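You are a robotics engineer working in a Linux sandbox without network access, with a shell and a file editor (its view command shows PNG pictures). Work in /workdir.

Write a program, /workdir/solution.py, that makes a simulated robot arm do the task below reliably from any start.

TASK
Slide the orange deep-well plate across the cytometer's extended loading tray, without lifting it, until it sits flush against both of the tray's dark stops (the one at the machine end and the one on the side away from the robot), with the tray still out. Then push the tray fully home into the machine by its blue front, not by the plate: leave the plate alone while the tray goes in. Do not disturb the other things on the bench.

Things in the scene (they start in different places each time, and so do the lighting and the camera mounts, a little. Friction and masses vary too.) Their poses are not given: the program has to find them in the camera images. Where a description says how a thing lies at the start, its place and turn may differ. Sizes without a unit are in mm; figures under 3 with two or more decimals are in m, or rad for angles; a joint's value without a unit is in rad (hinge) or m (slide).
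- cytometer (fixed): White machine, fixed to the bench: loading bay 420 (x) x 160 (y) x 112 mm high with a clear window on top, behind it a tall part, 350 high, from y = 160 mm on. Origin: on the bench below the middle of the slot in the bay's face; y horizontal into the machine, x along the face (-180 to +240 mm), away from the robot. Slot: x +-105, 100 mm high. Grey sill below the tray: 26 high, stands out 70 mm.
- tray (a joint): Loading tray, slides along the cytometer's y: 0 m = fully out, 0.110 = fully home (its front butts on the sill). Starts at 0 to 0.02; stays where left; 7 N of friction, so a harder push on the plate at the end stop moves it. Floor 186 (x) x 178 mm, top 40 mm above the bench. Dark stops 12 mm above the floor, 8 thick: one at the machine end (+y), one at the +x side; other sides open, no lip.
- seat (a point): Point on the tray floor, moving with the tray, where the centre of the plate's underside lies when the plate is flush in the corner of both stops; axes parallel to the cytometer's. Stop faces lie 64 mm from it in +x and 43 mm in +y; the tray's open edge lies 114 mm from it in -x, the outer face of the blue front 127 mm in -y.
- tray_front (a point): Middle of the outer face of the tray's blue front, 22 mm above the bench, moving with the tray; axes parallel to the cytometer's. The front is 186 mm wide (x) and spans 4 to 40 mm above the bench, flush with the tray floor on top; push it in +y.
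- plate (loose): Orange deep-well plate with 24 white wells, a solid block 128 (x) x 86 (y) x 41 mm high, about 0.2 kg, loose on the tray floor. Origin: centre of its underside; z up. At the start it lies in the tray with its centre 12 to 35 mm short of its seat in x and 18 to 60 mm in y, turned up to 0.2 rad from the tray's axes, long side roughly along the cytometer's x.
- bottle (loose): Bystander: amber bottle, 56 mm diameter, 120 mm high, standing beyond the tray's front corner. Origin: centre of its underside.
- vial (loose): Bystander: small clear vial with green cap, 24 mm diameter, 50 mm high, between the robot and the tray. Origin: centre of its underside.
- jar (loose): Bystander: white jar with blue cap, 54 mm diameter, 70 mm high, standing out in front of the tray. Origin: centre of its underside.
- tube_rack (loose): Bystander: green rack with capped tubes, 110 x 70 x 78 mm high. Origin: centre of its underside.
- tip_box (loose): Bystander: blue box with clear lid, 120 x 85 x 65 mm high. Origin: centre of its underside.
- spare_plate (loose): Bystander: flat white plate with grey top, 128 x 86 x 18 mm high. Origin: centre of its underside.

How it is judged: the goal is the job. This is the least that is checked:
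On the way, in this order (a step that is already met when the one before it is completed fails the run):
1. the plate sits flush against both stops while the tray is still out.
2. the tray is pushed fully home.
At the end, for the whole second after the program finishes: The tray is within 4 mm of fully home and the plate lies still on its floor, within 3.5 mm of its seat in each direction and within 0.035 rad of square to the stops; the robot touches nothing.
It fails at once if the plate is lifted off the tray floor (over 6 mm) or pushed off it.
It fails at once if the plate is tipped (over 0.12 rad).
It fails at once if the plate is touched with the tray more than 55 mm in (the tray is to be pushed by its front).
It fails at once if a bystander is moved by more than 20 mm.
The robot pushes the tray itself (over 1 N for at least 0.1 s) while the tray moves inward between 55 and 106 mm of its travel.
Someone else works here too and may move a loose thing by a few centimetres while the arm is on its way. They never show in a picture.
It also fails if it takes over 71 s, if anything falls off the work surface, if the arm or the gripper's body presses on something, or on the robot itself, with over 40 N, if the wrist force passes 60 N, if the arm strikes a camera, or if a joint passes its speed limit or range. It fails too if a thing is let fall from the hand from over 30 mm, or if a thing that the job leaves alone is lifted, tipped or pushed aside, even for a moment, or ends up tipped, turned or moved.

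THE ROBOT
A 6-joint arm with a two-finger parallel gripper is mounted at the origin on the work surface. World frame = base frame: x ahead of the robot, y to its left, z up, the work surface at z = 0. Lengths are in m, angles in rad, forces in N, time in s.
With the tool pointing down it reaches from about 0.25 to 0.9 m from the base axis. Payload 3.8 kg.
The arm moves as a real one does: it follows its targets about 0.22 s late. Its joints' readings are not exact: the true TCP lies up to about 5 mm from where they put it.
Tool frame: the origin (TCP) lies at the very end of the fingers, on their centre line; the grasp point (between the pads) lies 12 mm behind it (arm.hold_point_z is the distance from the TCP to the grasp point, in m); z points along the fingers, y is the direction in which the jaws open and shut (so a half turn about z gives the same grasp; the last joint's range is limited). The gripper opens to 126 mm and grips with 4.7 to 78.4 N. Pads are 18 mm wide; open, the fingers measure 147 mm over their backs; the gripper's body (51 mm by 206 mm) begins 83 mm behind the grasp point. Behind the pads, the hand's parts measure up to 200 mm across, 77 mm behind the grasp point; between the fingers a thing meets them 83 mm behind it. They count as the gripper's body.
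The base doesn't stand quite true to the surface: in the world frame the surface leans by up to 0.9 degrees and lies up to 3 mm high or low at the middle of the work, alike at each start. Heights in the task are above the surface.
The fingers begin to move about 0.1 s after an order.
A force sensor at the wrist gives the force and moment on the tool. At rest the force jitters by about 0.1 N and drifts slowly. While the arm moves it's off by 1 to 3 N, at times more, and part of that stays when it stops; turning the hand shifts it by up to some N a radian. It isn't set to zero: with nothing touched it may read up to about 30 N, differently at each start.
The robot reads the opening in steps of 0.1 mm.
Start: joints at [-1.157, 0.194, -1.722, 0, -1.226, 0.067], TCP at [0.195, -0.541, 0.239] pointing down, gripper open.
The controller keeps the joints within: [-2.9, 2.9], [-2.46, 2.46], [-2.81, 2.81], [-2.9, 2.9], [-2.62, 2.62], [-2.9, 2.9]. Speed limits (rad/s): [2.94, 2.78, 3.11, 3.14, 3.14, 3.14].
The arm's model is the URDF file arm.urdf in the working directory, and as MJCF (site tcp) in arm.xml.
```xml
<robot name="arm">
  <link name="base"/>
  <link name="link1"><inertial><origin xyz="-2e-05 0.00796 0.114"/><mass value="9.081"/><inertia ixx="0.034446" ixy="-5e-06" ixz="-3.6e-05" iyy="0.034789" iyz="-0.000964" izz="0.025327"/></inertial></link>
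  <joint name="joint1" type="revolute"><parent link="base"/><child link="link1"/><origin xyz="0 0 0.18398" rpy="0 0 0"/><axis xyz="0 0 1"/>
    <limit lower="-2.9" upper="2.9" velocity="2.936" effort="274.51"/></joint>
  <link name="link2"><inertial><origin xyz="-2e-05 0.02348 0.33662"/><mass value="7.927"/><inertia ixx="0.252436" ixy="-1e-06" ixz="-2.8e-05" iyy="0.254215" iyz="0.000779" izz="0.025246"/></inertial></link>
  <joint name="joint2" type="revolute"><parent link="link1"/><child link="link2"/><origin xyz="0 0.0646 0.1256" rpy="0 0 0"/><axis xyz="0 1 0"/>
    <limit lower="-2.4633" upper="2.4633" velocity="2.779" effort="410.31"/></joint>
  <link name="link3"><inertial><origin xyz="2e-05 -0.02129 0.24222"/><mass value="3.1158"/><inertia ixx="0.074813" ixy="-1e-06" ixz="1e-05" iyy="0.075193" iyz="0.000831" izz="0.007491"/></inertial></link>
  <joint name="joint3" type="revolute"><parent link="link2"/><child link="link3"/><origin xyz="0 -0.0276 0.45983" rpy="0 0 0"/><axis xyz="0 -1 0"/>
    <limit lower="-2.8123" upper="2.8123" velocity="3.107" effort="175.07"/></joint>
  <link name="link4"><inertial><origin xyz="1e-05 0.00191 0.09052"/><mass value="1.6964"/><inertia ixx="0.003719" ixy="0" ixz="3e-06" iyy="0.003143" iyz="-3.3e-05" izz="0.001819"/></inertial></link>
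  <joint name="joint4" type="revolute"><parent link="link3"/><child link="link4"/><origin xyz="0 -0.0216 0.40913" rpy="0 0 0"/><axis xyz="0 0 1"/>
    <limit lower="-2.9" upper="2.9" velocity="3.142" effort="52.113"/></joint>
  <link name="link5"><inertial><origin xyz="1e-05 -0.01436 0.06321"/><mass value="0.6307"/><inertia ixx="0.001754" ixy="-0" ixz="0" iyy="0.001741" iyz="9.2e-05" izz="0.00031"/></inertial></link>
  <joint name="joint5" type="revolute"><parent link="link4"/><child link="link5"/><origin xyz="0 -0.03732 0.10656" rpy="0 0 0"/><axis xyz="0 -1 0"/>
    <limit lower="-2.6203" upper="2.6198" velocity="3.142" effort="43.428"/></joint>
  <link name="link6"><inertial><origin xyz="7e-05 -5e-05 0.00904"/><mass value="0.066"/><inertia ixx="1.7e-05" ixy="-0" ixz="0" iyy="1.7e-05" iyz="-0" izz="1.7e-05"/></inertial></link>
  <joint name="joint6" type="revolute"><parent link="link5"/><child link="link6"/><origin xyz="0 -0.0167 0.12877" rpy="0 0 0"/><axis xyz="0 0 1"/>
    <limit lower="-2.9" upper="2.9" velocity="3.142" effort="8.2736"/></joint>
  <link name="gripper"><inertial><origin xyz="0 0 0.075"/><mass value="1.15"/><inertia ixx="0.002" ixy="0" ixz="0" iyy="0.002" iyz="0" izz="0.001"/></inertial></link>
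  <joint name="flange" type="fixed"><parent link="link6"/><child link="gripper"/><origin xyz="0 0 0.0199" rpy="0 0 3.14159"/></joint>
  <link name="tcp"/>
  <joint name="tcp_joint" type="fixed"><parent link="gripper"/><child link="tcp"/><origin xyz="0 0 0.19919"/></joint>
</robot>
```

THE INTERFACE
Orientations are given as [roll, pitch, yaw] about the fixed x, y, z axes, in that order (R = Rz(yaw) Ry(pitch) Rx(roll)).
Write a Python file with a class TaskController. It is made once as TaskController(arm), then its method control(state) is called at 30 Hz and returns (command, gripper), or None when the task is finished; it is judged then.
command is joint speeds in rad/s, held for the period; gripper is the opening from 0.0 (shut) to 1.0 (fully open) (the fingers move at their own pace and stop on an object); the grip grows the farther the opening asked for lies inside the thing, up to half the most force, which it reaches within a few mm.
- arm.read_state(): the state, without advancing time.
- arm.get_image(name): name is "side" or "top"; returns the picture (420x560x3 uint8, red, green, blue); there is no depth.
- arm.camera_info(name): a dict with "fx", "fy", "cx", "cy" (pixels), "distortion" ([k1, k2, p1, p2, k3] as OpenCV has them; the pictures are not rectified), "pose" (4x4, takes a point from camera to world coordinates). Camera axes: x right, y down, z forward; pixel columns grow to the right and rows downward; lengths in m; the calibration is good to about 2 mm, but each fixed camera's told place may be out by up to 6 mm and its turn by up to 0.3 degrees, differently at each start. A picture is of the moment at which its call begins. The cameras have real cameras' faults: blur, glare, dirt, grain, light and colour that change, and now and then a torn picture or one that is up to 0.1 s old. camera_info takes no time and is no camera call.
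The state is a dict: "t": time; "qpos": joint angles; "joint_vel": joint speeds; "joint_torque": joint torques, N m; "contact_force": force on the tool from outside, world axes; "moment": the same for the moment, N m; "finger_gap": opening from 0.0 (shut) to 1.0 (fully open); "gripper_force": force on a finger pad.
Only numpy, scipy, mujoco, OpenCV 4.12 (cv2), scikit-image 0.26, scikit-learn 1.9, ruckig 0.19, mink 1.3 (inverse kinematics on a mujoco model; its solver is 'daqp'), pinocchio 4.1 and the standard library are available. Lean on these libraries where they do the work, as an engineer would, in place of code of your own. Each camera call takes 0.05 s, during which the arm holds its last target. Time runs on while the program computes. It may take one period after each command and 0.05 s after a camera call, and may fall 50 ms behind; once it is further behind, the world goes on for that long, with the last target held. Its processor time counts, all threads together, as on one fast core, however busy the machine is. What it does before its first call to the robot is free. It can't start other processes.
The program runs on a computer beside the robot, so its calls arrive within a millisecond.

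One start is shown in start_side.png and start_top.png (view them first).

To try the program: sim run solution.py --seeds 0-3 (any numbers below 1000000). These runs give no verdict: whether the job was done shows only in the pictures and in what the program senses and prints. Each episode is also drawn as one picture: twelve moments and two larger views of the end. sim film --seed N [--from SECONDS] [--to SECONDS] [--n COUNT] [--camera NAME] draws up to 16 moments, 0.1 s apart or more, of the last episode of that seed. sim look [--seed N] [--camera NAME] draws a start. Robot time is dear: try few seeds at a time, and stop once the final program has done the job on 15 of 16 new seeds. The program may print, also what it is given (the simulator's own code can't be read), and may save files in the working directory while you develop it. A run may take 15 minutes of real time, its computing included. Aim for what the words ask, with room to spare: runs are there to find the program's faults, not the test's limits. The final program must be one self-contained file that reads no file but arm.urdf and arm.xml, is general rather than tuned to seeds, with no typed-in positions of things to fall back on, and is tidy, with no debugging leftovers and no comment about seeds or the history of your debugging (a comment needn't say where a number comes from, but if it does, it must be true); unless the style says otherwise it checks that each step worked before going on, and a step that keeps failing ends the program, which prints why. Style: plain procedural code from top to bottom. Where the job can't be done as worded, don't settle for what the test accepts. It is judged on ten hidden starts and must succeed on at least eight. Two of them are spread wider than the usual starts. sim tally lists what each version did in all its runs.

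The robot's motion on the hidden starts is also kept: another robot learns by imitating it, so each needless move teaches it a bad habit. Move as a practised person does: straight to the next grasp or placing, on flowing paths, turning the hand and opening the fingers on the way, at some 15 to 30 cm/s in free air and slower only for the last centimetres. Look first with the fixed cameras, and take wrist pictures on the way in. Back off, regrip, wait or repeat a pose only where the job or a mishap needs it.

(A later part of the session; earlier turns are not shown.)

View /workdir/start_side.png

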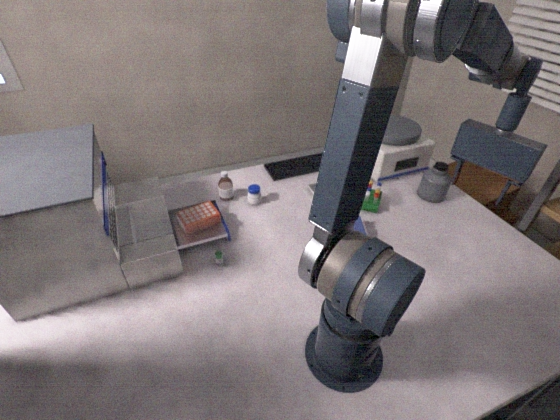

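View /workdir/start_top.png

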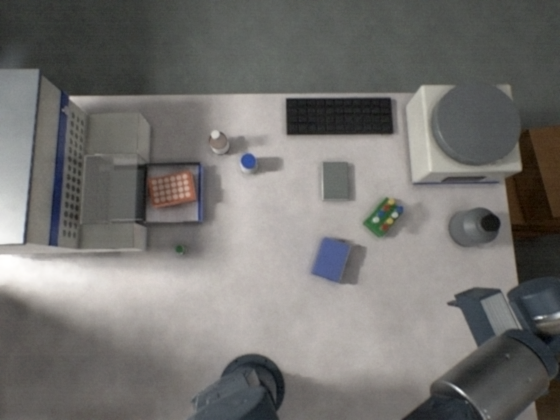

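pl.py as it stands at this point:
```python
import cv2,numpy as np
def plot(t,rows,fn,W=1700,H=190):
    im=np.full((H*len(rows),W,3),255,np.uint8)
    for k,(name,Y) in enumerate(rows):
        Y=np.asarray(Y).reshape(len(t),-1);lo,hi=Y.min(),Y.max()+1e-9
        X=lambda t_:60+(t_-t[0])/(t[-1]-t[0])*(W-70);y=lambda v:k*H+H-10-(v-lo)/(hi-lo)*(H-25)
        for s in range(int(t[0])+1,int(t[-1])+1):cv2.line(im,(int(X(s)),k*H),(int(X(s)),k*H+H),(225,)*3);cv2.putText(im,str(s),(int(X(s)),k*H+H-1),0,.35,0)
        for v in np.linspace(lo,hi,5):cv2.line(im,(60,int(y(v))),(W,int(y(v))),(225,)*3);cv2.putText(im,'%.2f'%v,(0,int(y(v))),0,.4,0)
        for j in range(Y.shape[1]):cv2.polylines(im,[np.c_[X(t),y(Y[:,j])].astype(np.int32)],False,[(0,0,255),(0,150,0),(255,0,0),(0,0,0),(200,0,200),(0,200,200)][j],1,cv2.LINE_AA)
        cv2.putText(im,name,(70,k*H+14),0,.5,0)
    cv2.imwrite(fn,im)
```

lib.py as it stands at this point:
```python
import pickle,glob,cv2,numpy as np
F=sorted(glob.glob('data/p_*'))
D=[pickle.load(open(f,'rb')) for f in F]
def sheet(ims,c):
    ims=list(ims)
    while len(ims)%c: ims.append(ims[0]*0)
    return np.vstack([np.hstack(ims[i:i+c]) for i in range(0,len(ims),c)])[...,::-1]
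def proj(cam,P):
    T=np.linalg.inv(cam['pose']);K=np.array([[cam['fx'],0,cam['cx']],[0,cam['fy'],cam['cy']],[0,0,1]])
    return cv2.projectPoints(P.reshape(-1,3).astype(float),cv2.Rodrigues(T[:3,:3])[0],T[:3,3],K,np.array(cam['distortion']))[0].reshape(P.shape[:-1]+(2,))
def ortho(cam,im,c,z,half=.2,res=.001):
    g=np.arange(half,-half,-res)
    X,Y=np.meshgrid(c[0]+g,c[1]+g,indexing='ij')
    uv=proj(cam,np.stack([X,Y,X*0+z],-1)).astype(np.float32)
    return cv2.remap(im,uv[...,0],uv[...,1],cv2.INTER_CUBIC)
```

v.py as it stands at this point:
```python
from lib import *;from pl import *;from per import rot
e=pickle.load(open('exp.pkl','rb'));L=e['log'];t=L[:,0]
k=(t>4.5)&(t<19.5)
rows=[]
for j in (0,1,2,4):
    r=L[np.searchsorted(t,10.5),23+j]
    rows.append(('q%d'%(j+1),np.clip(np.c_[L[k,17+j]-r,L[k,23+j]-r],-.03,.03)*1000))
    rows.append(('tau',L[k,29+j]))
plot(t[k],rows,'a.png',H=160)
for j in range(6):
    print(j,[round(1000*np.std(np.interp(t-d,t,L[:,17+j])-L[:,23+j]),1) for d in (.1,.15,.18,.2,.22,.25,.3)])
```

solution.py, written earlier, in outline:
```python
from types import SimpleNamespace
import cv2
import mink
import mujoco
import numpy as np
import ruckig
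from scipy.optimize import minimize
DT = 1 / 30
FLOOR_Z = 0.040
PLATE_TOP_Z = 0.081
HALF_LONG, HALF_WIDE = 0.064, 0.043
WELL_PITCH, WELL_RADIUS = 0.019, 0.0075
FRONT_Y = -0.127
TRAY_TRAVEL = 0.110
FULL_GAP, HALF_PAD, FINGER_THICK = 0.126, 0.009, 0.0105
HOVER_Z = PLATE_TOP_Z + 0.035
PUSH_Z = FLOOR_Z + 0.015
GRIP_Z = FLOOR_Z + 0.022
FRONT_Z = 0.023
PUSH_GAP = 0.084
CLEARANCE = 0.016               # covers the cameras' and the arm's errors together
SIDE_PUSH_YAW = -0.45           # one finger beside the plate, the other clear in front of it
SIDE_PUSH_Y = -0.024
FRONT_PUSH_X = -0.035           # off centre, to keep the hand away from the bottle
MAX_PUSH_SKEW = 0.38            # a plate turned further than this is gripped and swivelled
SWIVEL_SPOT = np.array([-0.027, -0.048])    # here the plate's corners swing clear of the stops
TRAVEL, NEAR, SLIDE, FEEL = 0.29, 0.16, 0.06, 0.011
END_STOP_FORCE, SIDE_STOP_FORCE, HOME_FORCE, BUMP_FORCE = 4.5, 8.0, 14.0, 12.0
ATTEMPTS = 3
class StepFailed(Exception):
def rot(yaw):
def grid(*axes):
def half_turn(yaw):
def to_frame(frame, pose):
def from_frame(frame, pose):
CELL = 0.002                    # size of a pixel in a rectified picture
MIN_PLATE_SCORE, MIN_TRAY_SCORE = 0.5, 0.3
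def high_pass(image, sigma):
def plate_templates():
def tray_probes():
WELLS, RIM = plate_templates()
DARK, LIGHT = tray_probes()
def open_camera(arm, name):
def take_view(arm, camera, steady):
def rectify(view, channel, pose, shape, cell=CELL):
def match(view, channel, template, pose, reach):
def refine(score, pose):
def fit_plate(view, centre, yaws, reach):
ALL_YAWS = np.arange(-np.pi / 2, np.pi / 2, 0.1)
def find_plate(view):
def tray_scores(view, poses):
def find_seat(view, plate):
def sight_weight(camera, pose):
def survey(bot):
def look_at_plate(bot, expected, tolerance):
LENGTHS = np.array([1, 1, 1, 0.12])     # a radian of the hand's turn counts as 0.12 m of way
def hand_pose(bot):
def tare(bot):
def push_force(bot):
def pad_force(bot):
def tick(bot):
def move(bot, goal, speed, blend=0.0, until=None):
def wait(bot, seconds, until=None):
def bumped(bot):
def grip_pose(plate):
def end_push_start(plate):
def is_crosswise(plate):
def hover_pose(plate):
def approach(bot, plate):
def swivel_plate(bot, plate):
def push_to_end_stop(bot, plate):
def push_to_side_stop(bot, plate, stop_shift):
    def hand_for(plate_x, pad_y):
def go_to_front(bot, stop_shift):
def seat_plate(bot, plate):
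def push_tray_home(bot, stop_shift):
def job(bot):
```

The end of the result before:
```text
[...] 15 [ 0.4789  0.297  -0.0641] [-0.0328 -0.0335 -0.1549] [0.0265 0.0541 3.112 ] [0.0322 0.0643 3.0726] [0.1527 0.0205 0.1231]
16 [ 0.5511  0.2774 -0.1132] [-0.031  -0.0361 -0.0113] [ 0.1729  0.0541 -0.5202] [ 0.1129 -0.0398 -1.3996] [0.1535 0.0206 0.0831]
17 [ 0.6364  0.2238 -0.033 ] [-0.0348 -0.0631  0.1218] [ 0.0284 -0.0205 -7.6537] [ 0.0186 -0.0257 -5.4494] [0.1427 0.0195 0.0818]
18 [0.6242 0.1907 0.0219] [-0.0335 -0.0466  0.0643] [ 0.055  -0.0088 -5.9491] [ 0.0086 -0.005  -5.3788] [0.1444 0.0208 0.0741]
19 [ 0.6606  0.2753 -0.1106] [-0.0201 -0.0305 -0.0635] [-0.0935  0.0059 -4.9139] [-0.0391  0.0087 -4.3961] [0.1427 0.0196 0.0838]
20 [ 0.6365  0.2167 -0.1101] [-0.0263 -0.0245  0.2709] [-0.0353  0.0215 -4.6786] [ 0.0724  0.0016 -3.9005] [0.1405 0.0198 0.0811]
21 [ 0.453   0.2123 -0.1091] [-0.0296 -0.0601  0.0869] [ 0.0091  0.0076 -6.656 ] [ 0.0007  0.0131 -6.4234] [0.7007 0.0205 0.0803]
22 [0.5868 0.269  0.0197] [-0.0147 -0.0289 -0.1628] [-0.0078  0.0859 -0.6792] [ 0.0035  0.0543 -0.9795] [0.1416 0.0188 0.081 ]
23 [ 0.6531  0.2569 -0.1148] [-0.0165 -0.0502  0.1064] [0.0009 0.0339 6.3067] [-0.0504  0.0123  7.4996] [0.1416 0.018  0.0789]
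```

```bash
cd /workdir; mkdir -p runs; cat > wrap.txt <<'E'

import pickle, time
LOG=[];EV=[];PICS=[]
_tick=tick
def tick(bot):
    s=bot.state
    LOG.append(np.r_[s['t'],bot.target,hand_pose(bot),to_frame(np.r_[0,0,bot.seat[2]],np.r_[s['contact_force'],0])[:3],2*s['gripper_force'],s['finger_gap']*.126,s['qpos']])
    yield from _tick(bot)
_look=look_at_plate
def look_at_plate(bot,e,tol):
    t=bot.arm.read_state()['t'];p=_look(bot,e,tol)
    print('look t=%.2f+%.2f'%(t,bot.arm.read_state()['t']-t),np.round(np.array(e)*1e3,1),'->',np.round(p*1e3,1));return p
def _ev(f):
    def g(bot,*a):
        EV.append((bot.state['t'],f.__name__));r=yield from f(bot,*a)
        if f.__name__=='push_to_end_stop':print('stop shift %.1f'%(r*1e3))
        return r
    return g
for _n in 'approach swivel_plate push_to_end_stop push_to_side_stop go_to_front push_tray_home'.split(): globals()[_n]=_ev(globals()[_n])
_tv=take_view
class _Rec:
    def __init__(s,arm):s.a=arm
    def __getattr__(s,n):return getattr(s.a,n)
    def get_image(s,n):
        t=s.a.read_state()['t'];im=s.a.get_image(n);PICS.append((t,n,im));return im
_job=job
def job(bot):
    bot.arm=_Rec(bot.arm)
    yield from _job(bot)
    T=bot.state['t'];print('done at %.1f'%T,'seat',np.round(bot.seat,3))
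    L=np.array(LOG)
    yield from move(bot,np.r_[bot.goal[:2],.2,bot.goal[3]],.3,.02)
    yield from move(bot,np.r_[-.25,-.4,.25,bot.goal[3]],.4);yield from wait(bot,.3)
    for n in ('top','side'):
        for _ in range(3):bot.arm.get_image(n)
    pickle.dump(dict(log=L,ev=EV,pics=PICS,seat=bot.seat,sis=bot.seat_in_side,cams={n:bot.arm.camera_info(n) for n in ('top','side')}),open('runs/r_%.3f_%.3f.pkl'%tuple(bot.seat[:2]),'wb'))
E
cat > dev.sh <<'E'
cat solution.py wrap.txt > dev.py; sim run dev.py --seeds $1 $2
E
cat > show.py <<'E'
import sys,pickle,numpy as np;from pl import *
e=pickle.load(open(sys.argv[1],'rb'));L=e['log'];print(e['ev']);L=L[L[:,0]>3];t=L[:,0]
f=L[0,9:12]-L[:,9:12]
plot(t,[('x',np.clip(L[:,[1,5]]*1e3,-100,0)),('y',np.clip(L[:,[2,6]]*1e3,-170,0)),('y',np.clip(L[:,[2,6]]*1e3,-75,-30)),('z',np.clip(L[:,[3,7]]*1e3,0,70)),('yaw',L[:,[4,8]]),('F',np.clip(np.c_[f,L[:,12]],-10,20)),('speed',np.linalg.norm(np.gradient(L[:,5:8],t,axis=0),axis=1)*1e3)],'a.png')
E
bash dev.sh 0-3; ls runs
```

```text
seed 0: ran (19.62 s, 0.1 s of it while the program computed)
  peaks (forces smoothed over 0.04 s; joint_speed as a share of its limit): {'wrist_N': 30.46, 'joint_speed': 0.36}
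  printed:
    look t=3.33+0.05 [-15.7 -45.3  17.6] -> [-15.7 -45.4  19.3]
    stop shift -4.5
    look t=6.18+0.05 [-15.7   0.    0. ] -> [-12.3  -2.3   2. ]
    look t=11.00+0.05 [ 0.  -0.3  0. ] -> [-1.  -0.7  3.3]
    The plate is seated and the tray is home.
    done at 15.3 seat [ 0.548  0.269 -0.118]
seed 1: ran (34.48 s, 0.15 s of it while the program computed)
  peaks (forces smoothed over 0.04 s; joint_speed as a share of its limit): {'wrist_N': 22.49, 'joint_speed': 0.36}
  printed:
    look t=3.32+0.05 [-20.3 -28.4  19.4] -> [-20.6 -28.6   9.2]
    stop shift -5.0
    look t=5.87+0.05 [-20.6   0.    0. ] -> [-20.    0.7 -13.2]
    look t=11.62+0.35 [0.  2.7 0. ] -> [  5.7   0.6 -10. ]
    Trying again: the plate is not flush in the corner.
    look t=11.97+0.35 [-20.3 -28.4  19.4] -> [ 5.7  0.6 -8.1]
    look t=13.18+0.05 [ 5.7  0.6 -8.1] -> [ 5.6  0.7 -8.2]
    stop shift -3.8
    look t=15.37+0.05 [5.6 0.  0. ] -> [  5.4   1.4 -15.4]
    look t=20.95+0.20 [0.  3.4 0. ] -> [  5.3   3.  -12.2]
    Trying again: the plate is not flush in the corner.
    look t=21.15+0.20 [ 5.7  0.6 -8.1] -> [  5.4   2.9 -13.1]
    look t=22.22+0.05 [  5.4   2.9 -13.1] -> [  5.4   3.  -14.1]
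    stop shift -1.6
    look t=24.63+0.05 [5.4 0.  0. ] -> [  5.3   3.9 -13.8]
    look t=30.25+0.20 [0.  5.9 0. ] -> [  5.4   5.7 -12.7]
    Stopped: the plate is not flush in the corner.
    done at 30.2 seat [0.57 0.19 0.11]
seed 2: ran (19.48 s, 0.2 s of it while the program computed)
  peaks (forces smoothed over 0.04 s; joint_speed as a share of its limit): {'wrist_N': 25.23, 'joint_speed': 0.36}
  printed:
    look t=3.51+0.05 [-25.5 -12.4  -9.3] -> [-25.4 -12.5 -12.6]
    stop shift -0.4
    look t=6.19+0.05 [-25.4   0.    0. ] -> [-23.    7.3   0.9]
    look t=10.47+0.05 [0.  9.3 0. ] -> [-0.9  8.5 17.2]
    The plate is seated and the tray is home.
    done at 15.2 seat [ 0.655  0.224 -0.109]
seed 3: ran (21.45 s)
  peaks (forces smoothed over 0.04 s; joint_speed as a share of its limit): {'wrist_N': 27.37, 'joint_speed': 0.36}
  printed:
    look t=3.00+0.05 [-27.2 -62.3 -76.2] -> [-27.3 -62.6 -79. ]
    stop shift -0.2
    look t=6.65+0.05 [-27.3   0.    0. ] -> [-25.5   0.  -10.6]
    look t=11.70+0.05 [0. 2. 0.] -> [-0.2  1.5 -5.9]
    The plate is seated and the tray is home.
    done at 17.1 seat [0.606 0.16  0.02 ]
seed 0 drawn, picture: /workdir/pics/film_29_0.png
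seed 1 drawn, picture: /workdir/pics/film_29_1.png
seed 2 drawn, picture: /workdir/pics/film_29_2.png
seed 3 drawn, picture: /workdir/pics/film_29_3.png
4 run
r_0.548_0.269.pkl
r_0.570_0.190.pkl
r_0.606_0.160.pkl
r_0.655_0.224.pkl
```

```bash
cd /workdir; python show.py runs/r_0.606_0.160.pkl; cat > v.py <<'E'
from lib import *;import solution as S, per
ims=[]
for f in sorted(glob.glob('runs/r_*')):
    e=pickle.load(open(f,'rb'));P=e['pics']
    v=per.make_view(e['cams']['top'],[p[2] for p in P[:3]])
    class A:
        k=0
        def camera_info(s,n):return e['cams'][n]
        def get_image(s,n):s.k+=1;return P[s.k-1][2]
    a=A();V=S.take_view(a,S.open_camera(a,'top'),True);seat=S.find_seat(V,S.find_plate(V))
    v2=per.make_view(e['cams']['top'],[p[2] for p in P[-6:-3]])
    v3=per.make_view(e['cams']['side'],[p[2] for p in P[3:6]])
    for w,s in ((v,seat),(v2,seat),(v3,e['sis'])):
        o=per.rectify(w['rgb'],w['P'],s,.04,np.arange(.11,-.15,-.0005),np.arange(.17,-.15,-.0005));o=np.clip(o*150/np.median(o),0,255).astype(np.uint8)
        cv2.rectangle(o,(2*(170-43),2*(110-64)),(2*297,2*224),(255,0,0),1);ims.append(o)
cv2.imwrite('b.png',sheet(ims,3))
E
python v.py
```

View /workdir/a.png

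View /workdir/b.png

```text
[(0.0, 'approach'), (3.0, 'push_to_end_stop'), (6.65, 'push_to_side_stop'), (10.6667, 'go_to_front'), (11.7, 'push_tray_home')]
```

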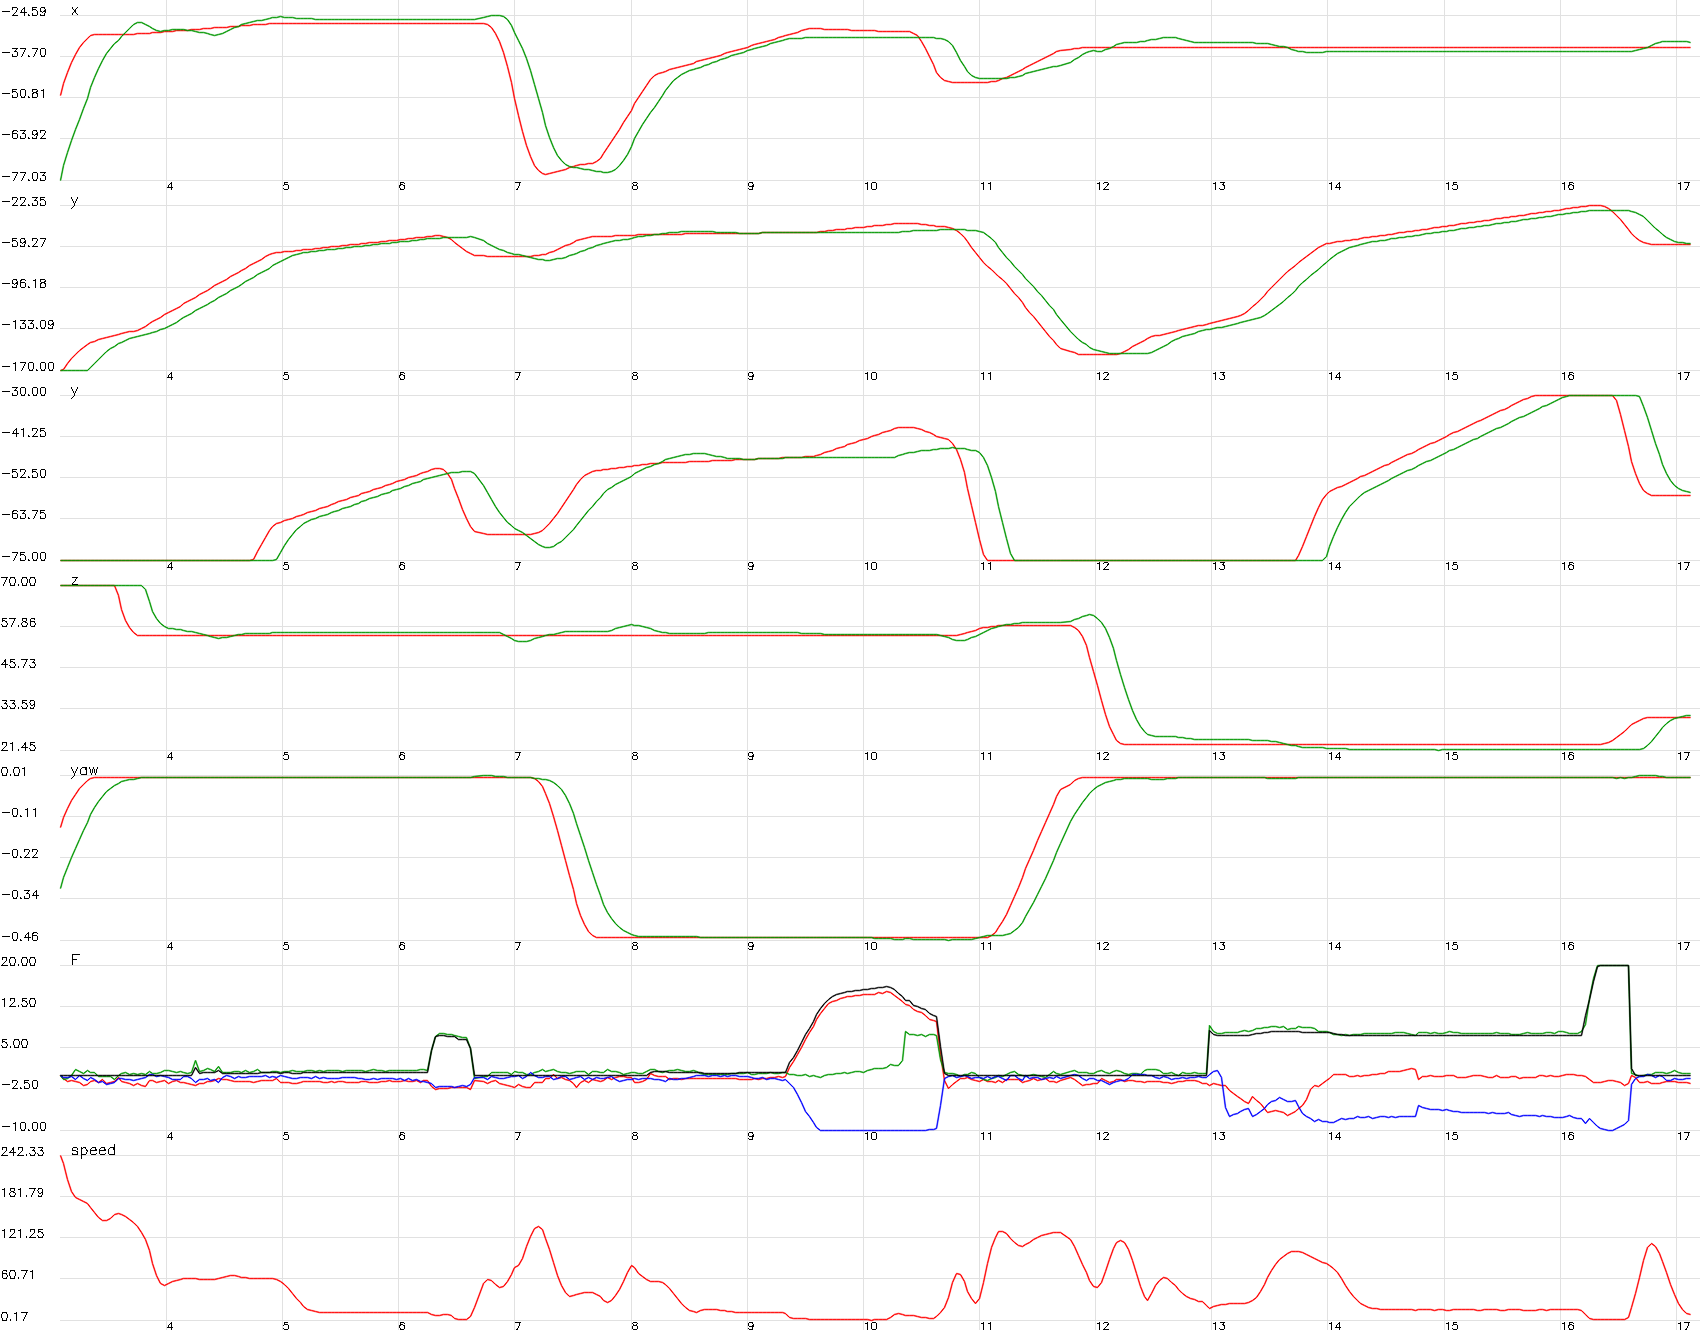

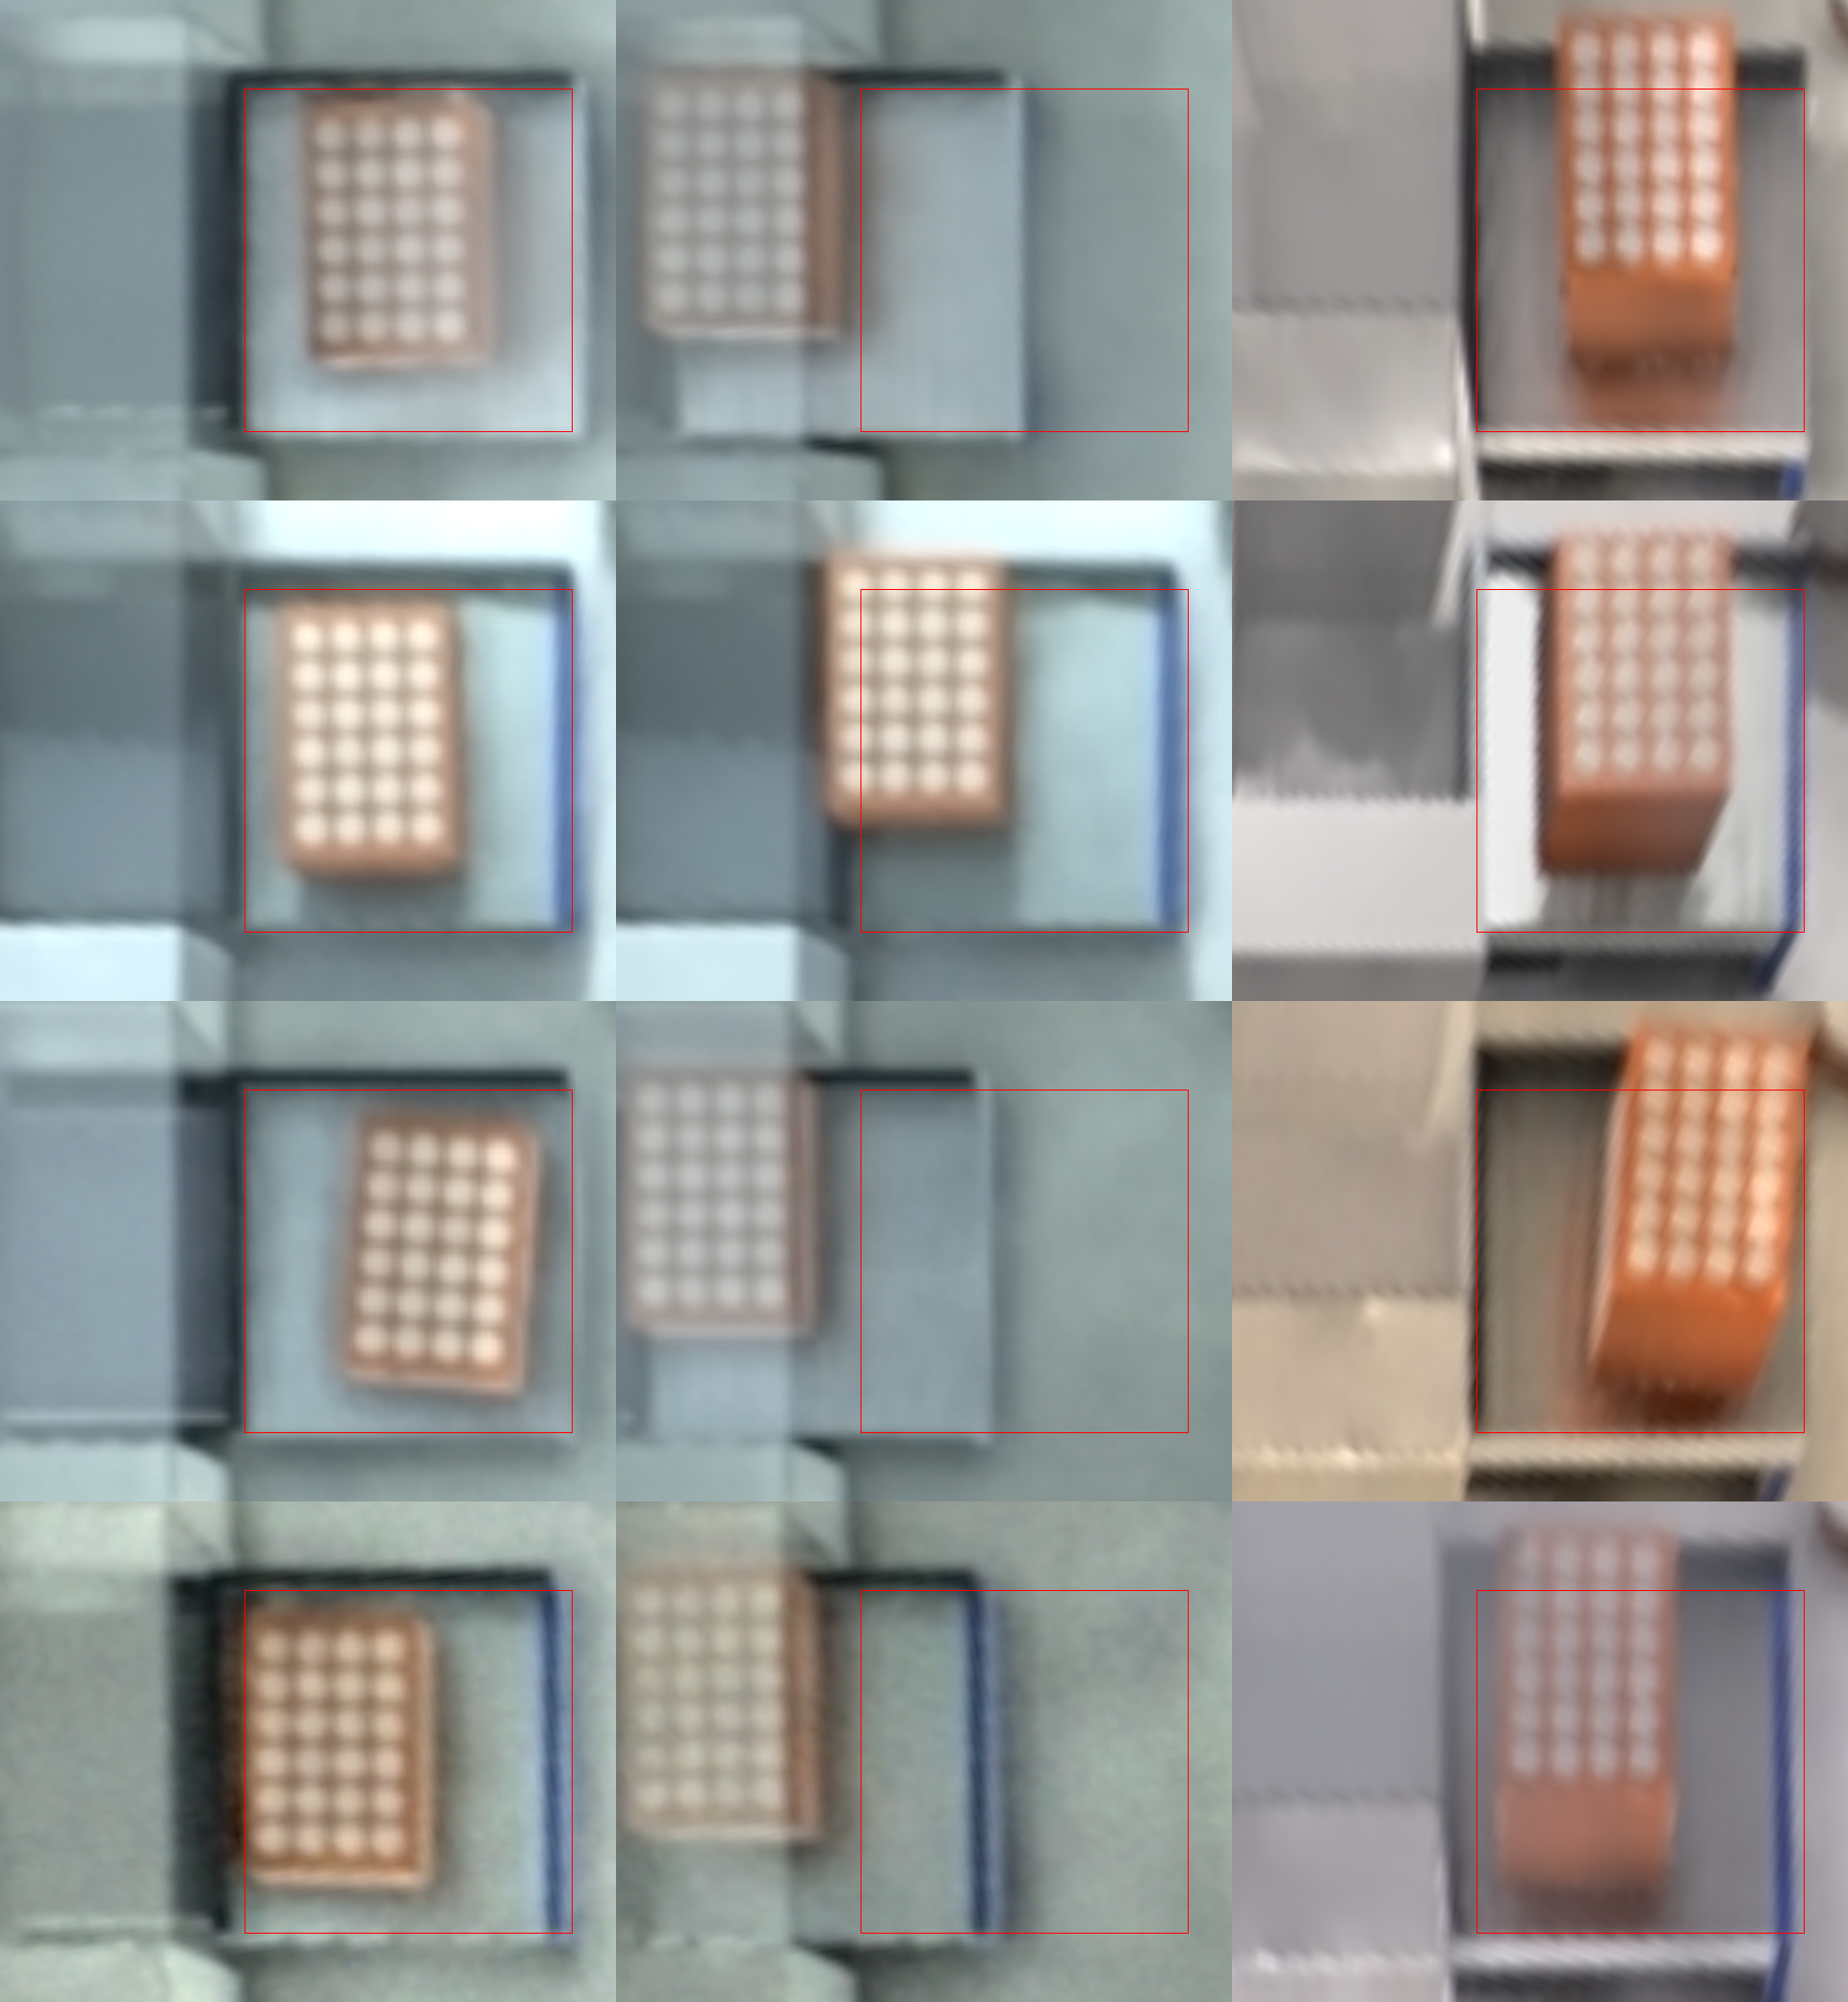

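```bash
cd /workdir; cat > edge.py <<'E'
from lib import D
import solution as S, numpy as np, time, cv2, pickle, glob, sys
from solution import *
np.set_printoptions(precision=1,suppress=True,linewidth=170)
# start, end, normal (toward lighter side), signed, cameras
E=[((72,-122,52),(72,44,52),(1,0,0),1,'ts'),
   ((64,-112,40),(64,38,40),(-1,0,0),1,'ts'),
   ((-108,43,40),(58,43,40),(0,-1,0),1,'t'),
   ((65,-127,41),(68,-127,51),(0,-1,0),1,'ts'),
   ((-114,-112,40),(-114,40,40),(-1,0,0),1,'s'),
   ((-114,-112,28),(-114,40,28),(0,0,1),1,'s'),
   ((-110,-127,40),(60,-127,40),(0,-1,0),0,'s'),
   ((-114,-127,8),(-114,-127,36),(0,-1,0),1,'s'),
   ((66,51,52),(64,51,44),(0,1,0),1,'s'),
   ((-108,43,52),(58,43,52),(0,-1,0),1,'s'),
   ((-114,-112,28),(-114,40,28),(0,0,1),0,'t'),
   ((-110,-127,40),(60,-127,40),(0,-1,0),0,'t'),
   ((-114,-117,8),(-114,-117,24),(0,1,0),1,'s'),
   ]
def proj(view,poses,pts):
    cos, sin = np.cos(poses[:, 2]), np.sin(poses[:, 2])
    frames = np.tile(np.eye(4), (len(poses), 1, 1))
    frames[:, 0, 0], frames[:, 0, 1], frames[:, 1, 0], frames[:, 1, 1] = cos, -sin, sin, cos
    frames[:, :2, 3] = poses[:, :2]
    u,v,w=np.moveaxis((view.projection @ frames).astype(np.float32) @ np.c_[pts,np.ones(len(pts))].T.astype(np.float32), 1, 0)
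    return u/w,v/w
def masked(view,plate):
    c=grid([-.066,.066],[-.045,.045],[.04,.083]);u,v=proj(view,plate[None],c)
    g=view.grey.copy();cv2.fillConvexPoly(g,cv2.convexHull(np.c_[u[0],v[0]].round().astype(np.int32)),float('nan'));return g
class A:
    def __init__(s,d):s.d=d;s.k=0
    def camera_info(s,n):return s.d[n]
    def get_image(s,n):s.k+=1;return s.d[n+'_im'][s.k%3]
def load(d):
    a=A(d);V={n:take_view(a,open_camera(a,n),True) for n in ('top','side')}
    p=find_plate(V['top']);q=fit_plate(V['side'],p[:2],[p[2]],18);return V,p,q
if __name__=='__main__':
  rows=[]
  for i,d in enumerate(D):
    V,p,q=load(d);seat=find_seat(V['top'],p);row=[]
    for a,b,n,sg,cams in E:
      for c in cams:
        v=V['top' if c=='t' else 'side'];s=seat if c=='t' else seat+np.r_[(q-p)[:2],0]
        g=masked(v,p if c=='t' else q);off=np.arange(-12,12.01,.25)
        pts=(np.linspace(a,b,20)[None]+off[:,None,None]*np.array(n)).reshape(-1,3)/1000
        I=cv2.remap(g,*proj(v,s[None],pts),1).reshape(len(off),20)
        G=np.nan_to_num(I[12:]-I[:-12]).mean(1);G=G if sg else abs(G)
        o=off[6:-6];row.append((o[G.argmax()]*sum(n),G.max()))
    rows.append(row)
  rows=np.array(rows);names=[(k,c) for k,e in enumerate(E) for c in e[4]]
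  print(names)
  for i,r in enumerate(rows):print('%2d'%i,' '.join('%5.1f(%.1f)'%tuple(x) for x in r))
  print('  ',' '.join('%5.1f(%.1f)'%tuple(x) for x in np.median(rows,0)))
E
python edge.py
```

```text
[(0, 't'), (0, 's'), (1, 't'), (1, 's'), (2, 't'), (3, 't'), (3, 's'), (4, 's'), (5, 's'), (6, 's'), (7, 's'), (8, 's'), (9, 's'), (10, 't'), (11, 't'), (12, 's')]
 0  -1.2(0.3)  -3.2(0.1)   3.2(0.2)   1.2(0.0)   1.2(0.3)  -1.5(0.2)   1.0(0.4)   0.2(0.2)  -4.0(0.4) -10.5(0.0)  10.2(0.1)  -2.2(0.5)  -2.0(0.4)  -9.5(0.0)  -7.8(0.2)   6.2(0.0)
 1   1.2(0.3)  -4.2(0.1)   1.8(0.1)   8.0(0.1)   0.5(0.2)  -1.2(0.3)  -0.0(0.1)  10.5(-0.0)   1.8(0.3)   8.5(0.2)   4.0(0.5) -10.5(0.3)   7.0(0.2)  10.2(0.0)   8.5(0.2)   2.5(0.1)
 2  -0.8(0.4)  -2.5(0.1)   4.2(0.3)   3.2(0.1)   1.0(0.3)   1.8(0.3)  -4.8(0.0)  -1.0(0.2)  -4.8(0.4)  -1.5(0.1)   1.0(0.1)  -7.0(0.6)  -1.8(0.3)   2.2(0.0)  -5.8(0.0)  -2.0(0.1)
 3  -1.8(0.4)  -1.8(0.1)   2.2(0.3)   5.0(0.0)   1.2(0.3)   2.0(0.3)   4.0(0.3)   1.0(0.2)  -3.2(0.3)  -0.2(0.1)  -0.0(0.2)  -0.5(0.6)  -0.2(0.3)  -2.2(0.0)  -5.5(0.1)  -3.2(0.2)
 4  -1.5(0.4)  -0.2(0.1)   3.0(0.3)   3.2(0.0)  10.5(0.1)  10.2(0.3)   9.5(0.3)  -3.0(0.2)  -5.2(0.3)   7.2(0.3)   6.0(0.3)  10.5(0.1)   7.5(0.1)  -9.8(0.0)   7.0(0.2)   3.5(0.2)
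 5  -0.8(0.2)  -2.8(0.1)   2.5(0.2)   6.0(0.1)   0.8(0.3)  -0.5(0.2)   3.2(0.5)   1.0(0.2)  -3.5(0.3)   1.8(0.0)  -0.2(0.1)  -0.5(0.5)   0.2(0.4)  -5.0(0.0)  -2.2(0.2)  -3.2(0.1)
 6  -1.5(0.4)  -3.8(0.1)   3.0(0.2)   3.8(0.1)   1.0(0.3)   2.0(0.3)  -0.0(0.5)  -1.8(0.1)  -5.5(0.2)  -1.0(0.3)  -2.8(0.1) -10.5(0.4)  -9.8(0.1)  -9.8(0.0)   6.5(0.2)  -1.8(0.2)
 7  -1.2(0.4)  -1.0(0.2)   2.0(0.3)   2.2(0.1)   1.5(0.2)  -0.2(0.3)   1.2(0.5)  -1.8(0.2)  -5.2(0.4)  -2.5(0.1)  -1.0(0.1)  -2.8(0.5)  -0.2(0.4)  -7.5(0.0)  -6.0(0.1)  -2.0(0.1)
 8  -2.0(0.4)  -2.5(0.1)   3.2(0.3)   2.2(0.0)   1.8(0.4)   1.5(0.4)  -0.2(0.4)  -1.8(0.2)  -5.2(0.3)  -1.0(0.3)  -2.0(0.3)  -4.0(0.1)  -2.5(0.1)  -9.0(0.0)   5.8(0.3)  -4.0(0.1)
 9  -1.0(0.3)  -3.5(0.1)   2.5(0.1)   2.2(0.0)   0.5(0.2)   3.0(0.4)   6.8(0.6)   1.8(0.1)  -1.2(0.3)   1.8(0.3)   0.2(0.4)  -0.2(0.1)  -2.2(0.1)  -5.8(0.0)   7.2(0.2)  -2.5(0.1)
10  -1.0(0.3)  -1.5(0.1)   2.2(0.2)   1.2(0.0)   0.8(0.3)   1.5(0.3)   1.2(0.5)  -0.5(0.2)  -2.8(0.2)  -0.0(0.3)  -0.2(0.3)  -6.5(0.4)  -2.8(0.2)  -6.2(0.0)   6.8(0.2)  -3.2(0.1)
11  -0.8(0.3)  -1.5(0.2)   1.8(0.2)   4.0(0.1)   0.5(0.3)   0.8(0.3)   2.8(0.7)   0.8(0.1)  -3.5(0.4)   7.2(0.2)  -1.2(0.2)  -1.0(0.5)  -1.8(0.3)   5.2(0.0)   6.5(0.2)  -4.0(0.0)
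12  -0.5(0.2)   0.2(0.1)   2.0(0.1)   2.0(0.0)   0.8(0.1)   1.2(0.2)  -1.5(0.1)  -1.0(0.2)  -4.2(0.3)  -1.2(0.1)   1.2(0.1)  -0.5(0.5)   0.2(0.3)  -4.5(0.0)  -4.0(0.0)  -2.2(0.1)
13  -0.2(0.1)  -2.5(0.1)   0.2(0.3)   1.8(0.0)  -0.2(0.0)  -4.8(0.2)   2.5(0.5)  -1.0(0.2)  -4.5(0.4)   7.0(0.1)  -2.8(0.2)   2.0(0.2)  -1.2(0.1)  -2.8(0.0)   5.0(0.3)  -5.8(0.2)
14  -0.2(0.2)   0.8(0.1)   1.5(0.2)   4.0(0.0)   1.2(0.3)  -0.2(0.4)   3.8(0.6)   1.2(0.2)  -2.8(0.3)   1.8(0.2)   1.5(0.3)   1.0(0.1)   0.5(0.1)   5.2(0.0)   8.0(0.2)  -0.8(0.1)
15   0.2(0.2)   3.0(0.2)   1.2(0.2)   5.5(0.1)   1.0(0.2)  -6.5(0.2)   4.8(0.4)   8.8(0.0)  -3.0(0.2)   8.0(0.1)  -3.0(0.1)   8.2(0.2)  -0.8(0.3)  -9.2(0.0)   7.2(0.2)  -5.0(0.0)
16  -1.0(0.2)  -4.2(0.2)   1.5(0.3)   5.0(0.1)   1.2(0.4)  -2.0(0.3)   2.2(0.7)   2.5(0.1)  -2.8(0.3)   8.2(0.2)  -0.0(0.3)  -2.5(0.2)  -1.0(0.4)  -7.2(0.0)   7.0(0.3)  -3.0(0.2)
17  -1.5(0.4)  -0.5(0.1)   2.2(0.3)   5.0(0.0)   1.0(0.3)  -0.8(0.2)   0.2(0.5)  -0.5(0.1)  -3.8(0.3)  -2.5(0.2)  -2.2(0.1)  -3.0(0.5)  -0.2(0.3)  -4.2(0.0)  -0.5(0.3)  -4.5(0.1)
18  -0.8(0.3)  -0.5(0.1)   0.8(0.2)   3.2(0.0)   1.0(0.3)   1.2(0.3)   1.5(0.5)  -1.0(0.2)  -4.5(0.4)   0.8(0.4)  -0.2(0.3)  -4.8(0.4)  -1.5(0.3)   0.0(0.0)   7.2(0.2)  -3.2(0.2)
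19  -1.5(0.3)  -2.2(0.1)   2.0(0.2)   2.0(0.1)   1.2(0.2)   1.5(0.2)  -0.2(0.5)  -2.0(0.1)  -6.0(0.4)  -3.5(0.0)   8.2(0.1)  -2.2(0.7)  -0.2(0.3)  -4.0(0.0)  -5.0(0.3)  -5.5(0.0)
20  -1.2(0.4)  -6.8(0.1)   2.0(0.2)   2.0(0.1)   0.5(0.2)  -0.2(0.3)   1.8(0.6)   0.2(0.2)  -3.2(0.3)  -0.5(0.2)  -1.5(0.2)  -2.8(0.5)  -1.8(0.3)  -6.0(0.0)   5.0(0.2)  -4.2(0.2)
21  -0.2(0.3)   3.0(0.1)   1.0(0.2)   3.2(0.0)   0.5(0.2)  -3.5(0.3)   3.8(0.6)   2.0(0.2)  -1.5(0.3)   0.2(0.4)  -0.2(0.4)  -9.0(0.4)  -6.2(0.1)  10.2(0.0)  -6.2(0.2)   0.5(0.2)
22  -1.5(0.3)  -2.5(0.1)   4.5(0.1)   1.5(0.1)   3.2(0.2)   4.0(0.2)   6.5(0.5)  -0.5(0.0)  -4.2(0.2)  10.0(0.2)   0.2(0.1)   1.8(0.5)   1.5(0.4) -10.5(0.0)   8.0(0.2)   0.8(0.2)
23  -0.8(0.2)  -2.5(0.1)   2.2(0.1)   1.8(0.0)   1.0(0.3)   1.0(0.2)   4.0(0.5)   1.8(0.1)  -3.8(0.3)  -0.5(0.2)   8.5(0.1)   2.0(0.3)  -1.5(0.4)  -8.8(0.0)   5.5(0.2)  -6.0(0.1)
    -1.0(0.3)  -2.4(0.1)   2.1(0.2)   3.2(0.0)   1.0(0.3)   0.9(0.3)   2.0(0.5)  -0.1(0.2)  -3.8(0.3)   0.1(0.2)  -0.1(0.2)  -2.2(0.4)  -1.1(0.3)  -5.4(0.0)   5.6(0.2)  -3.1(0.1)
```

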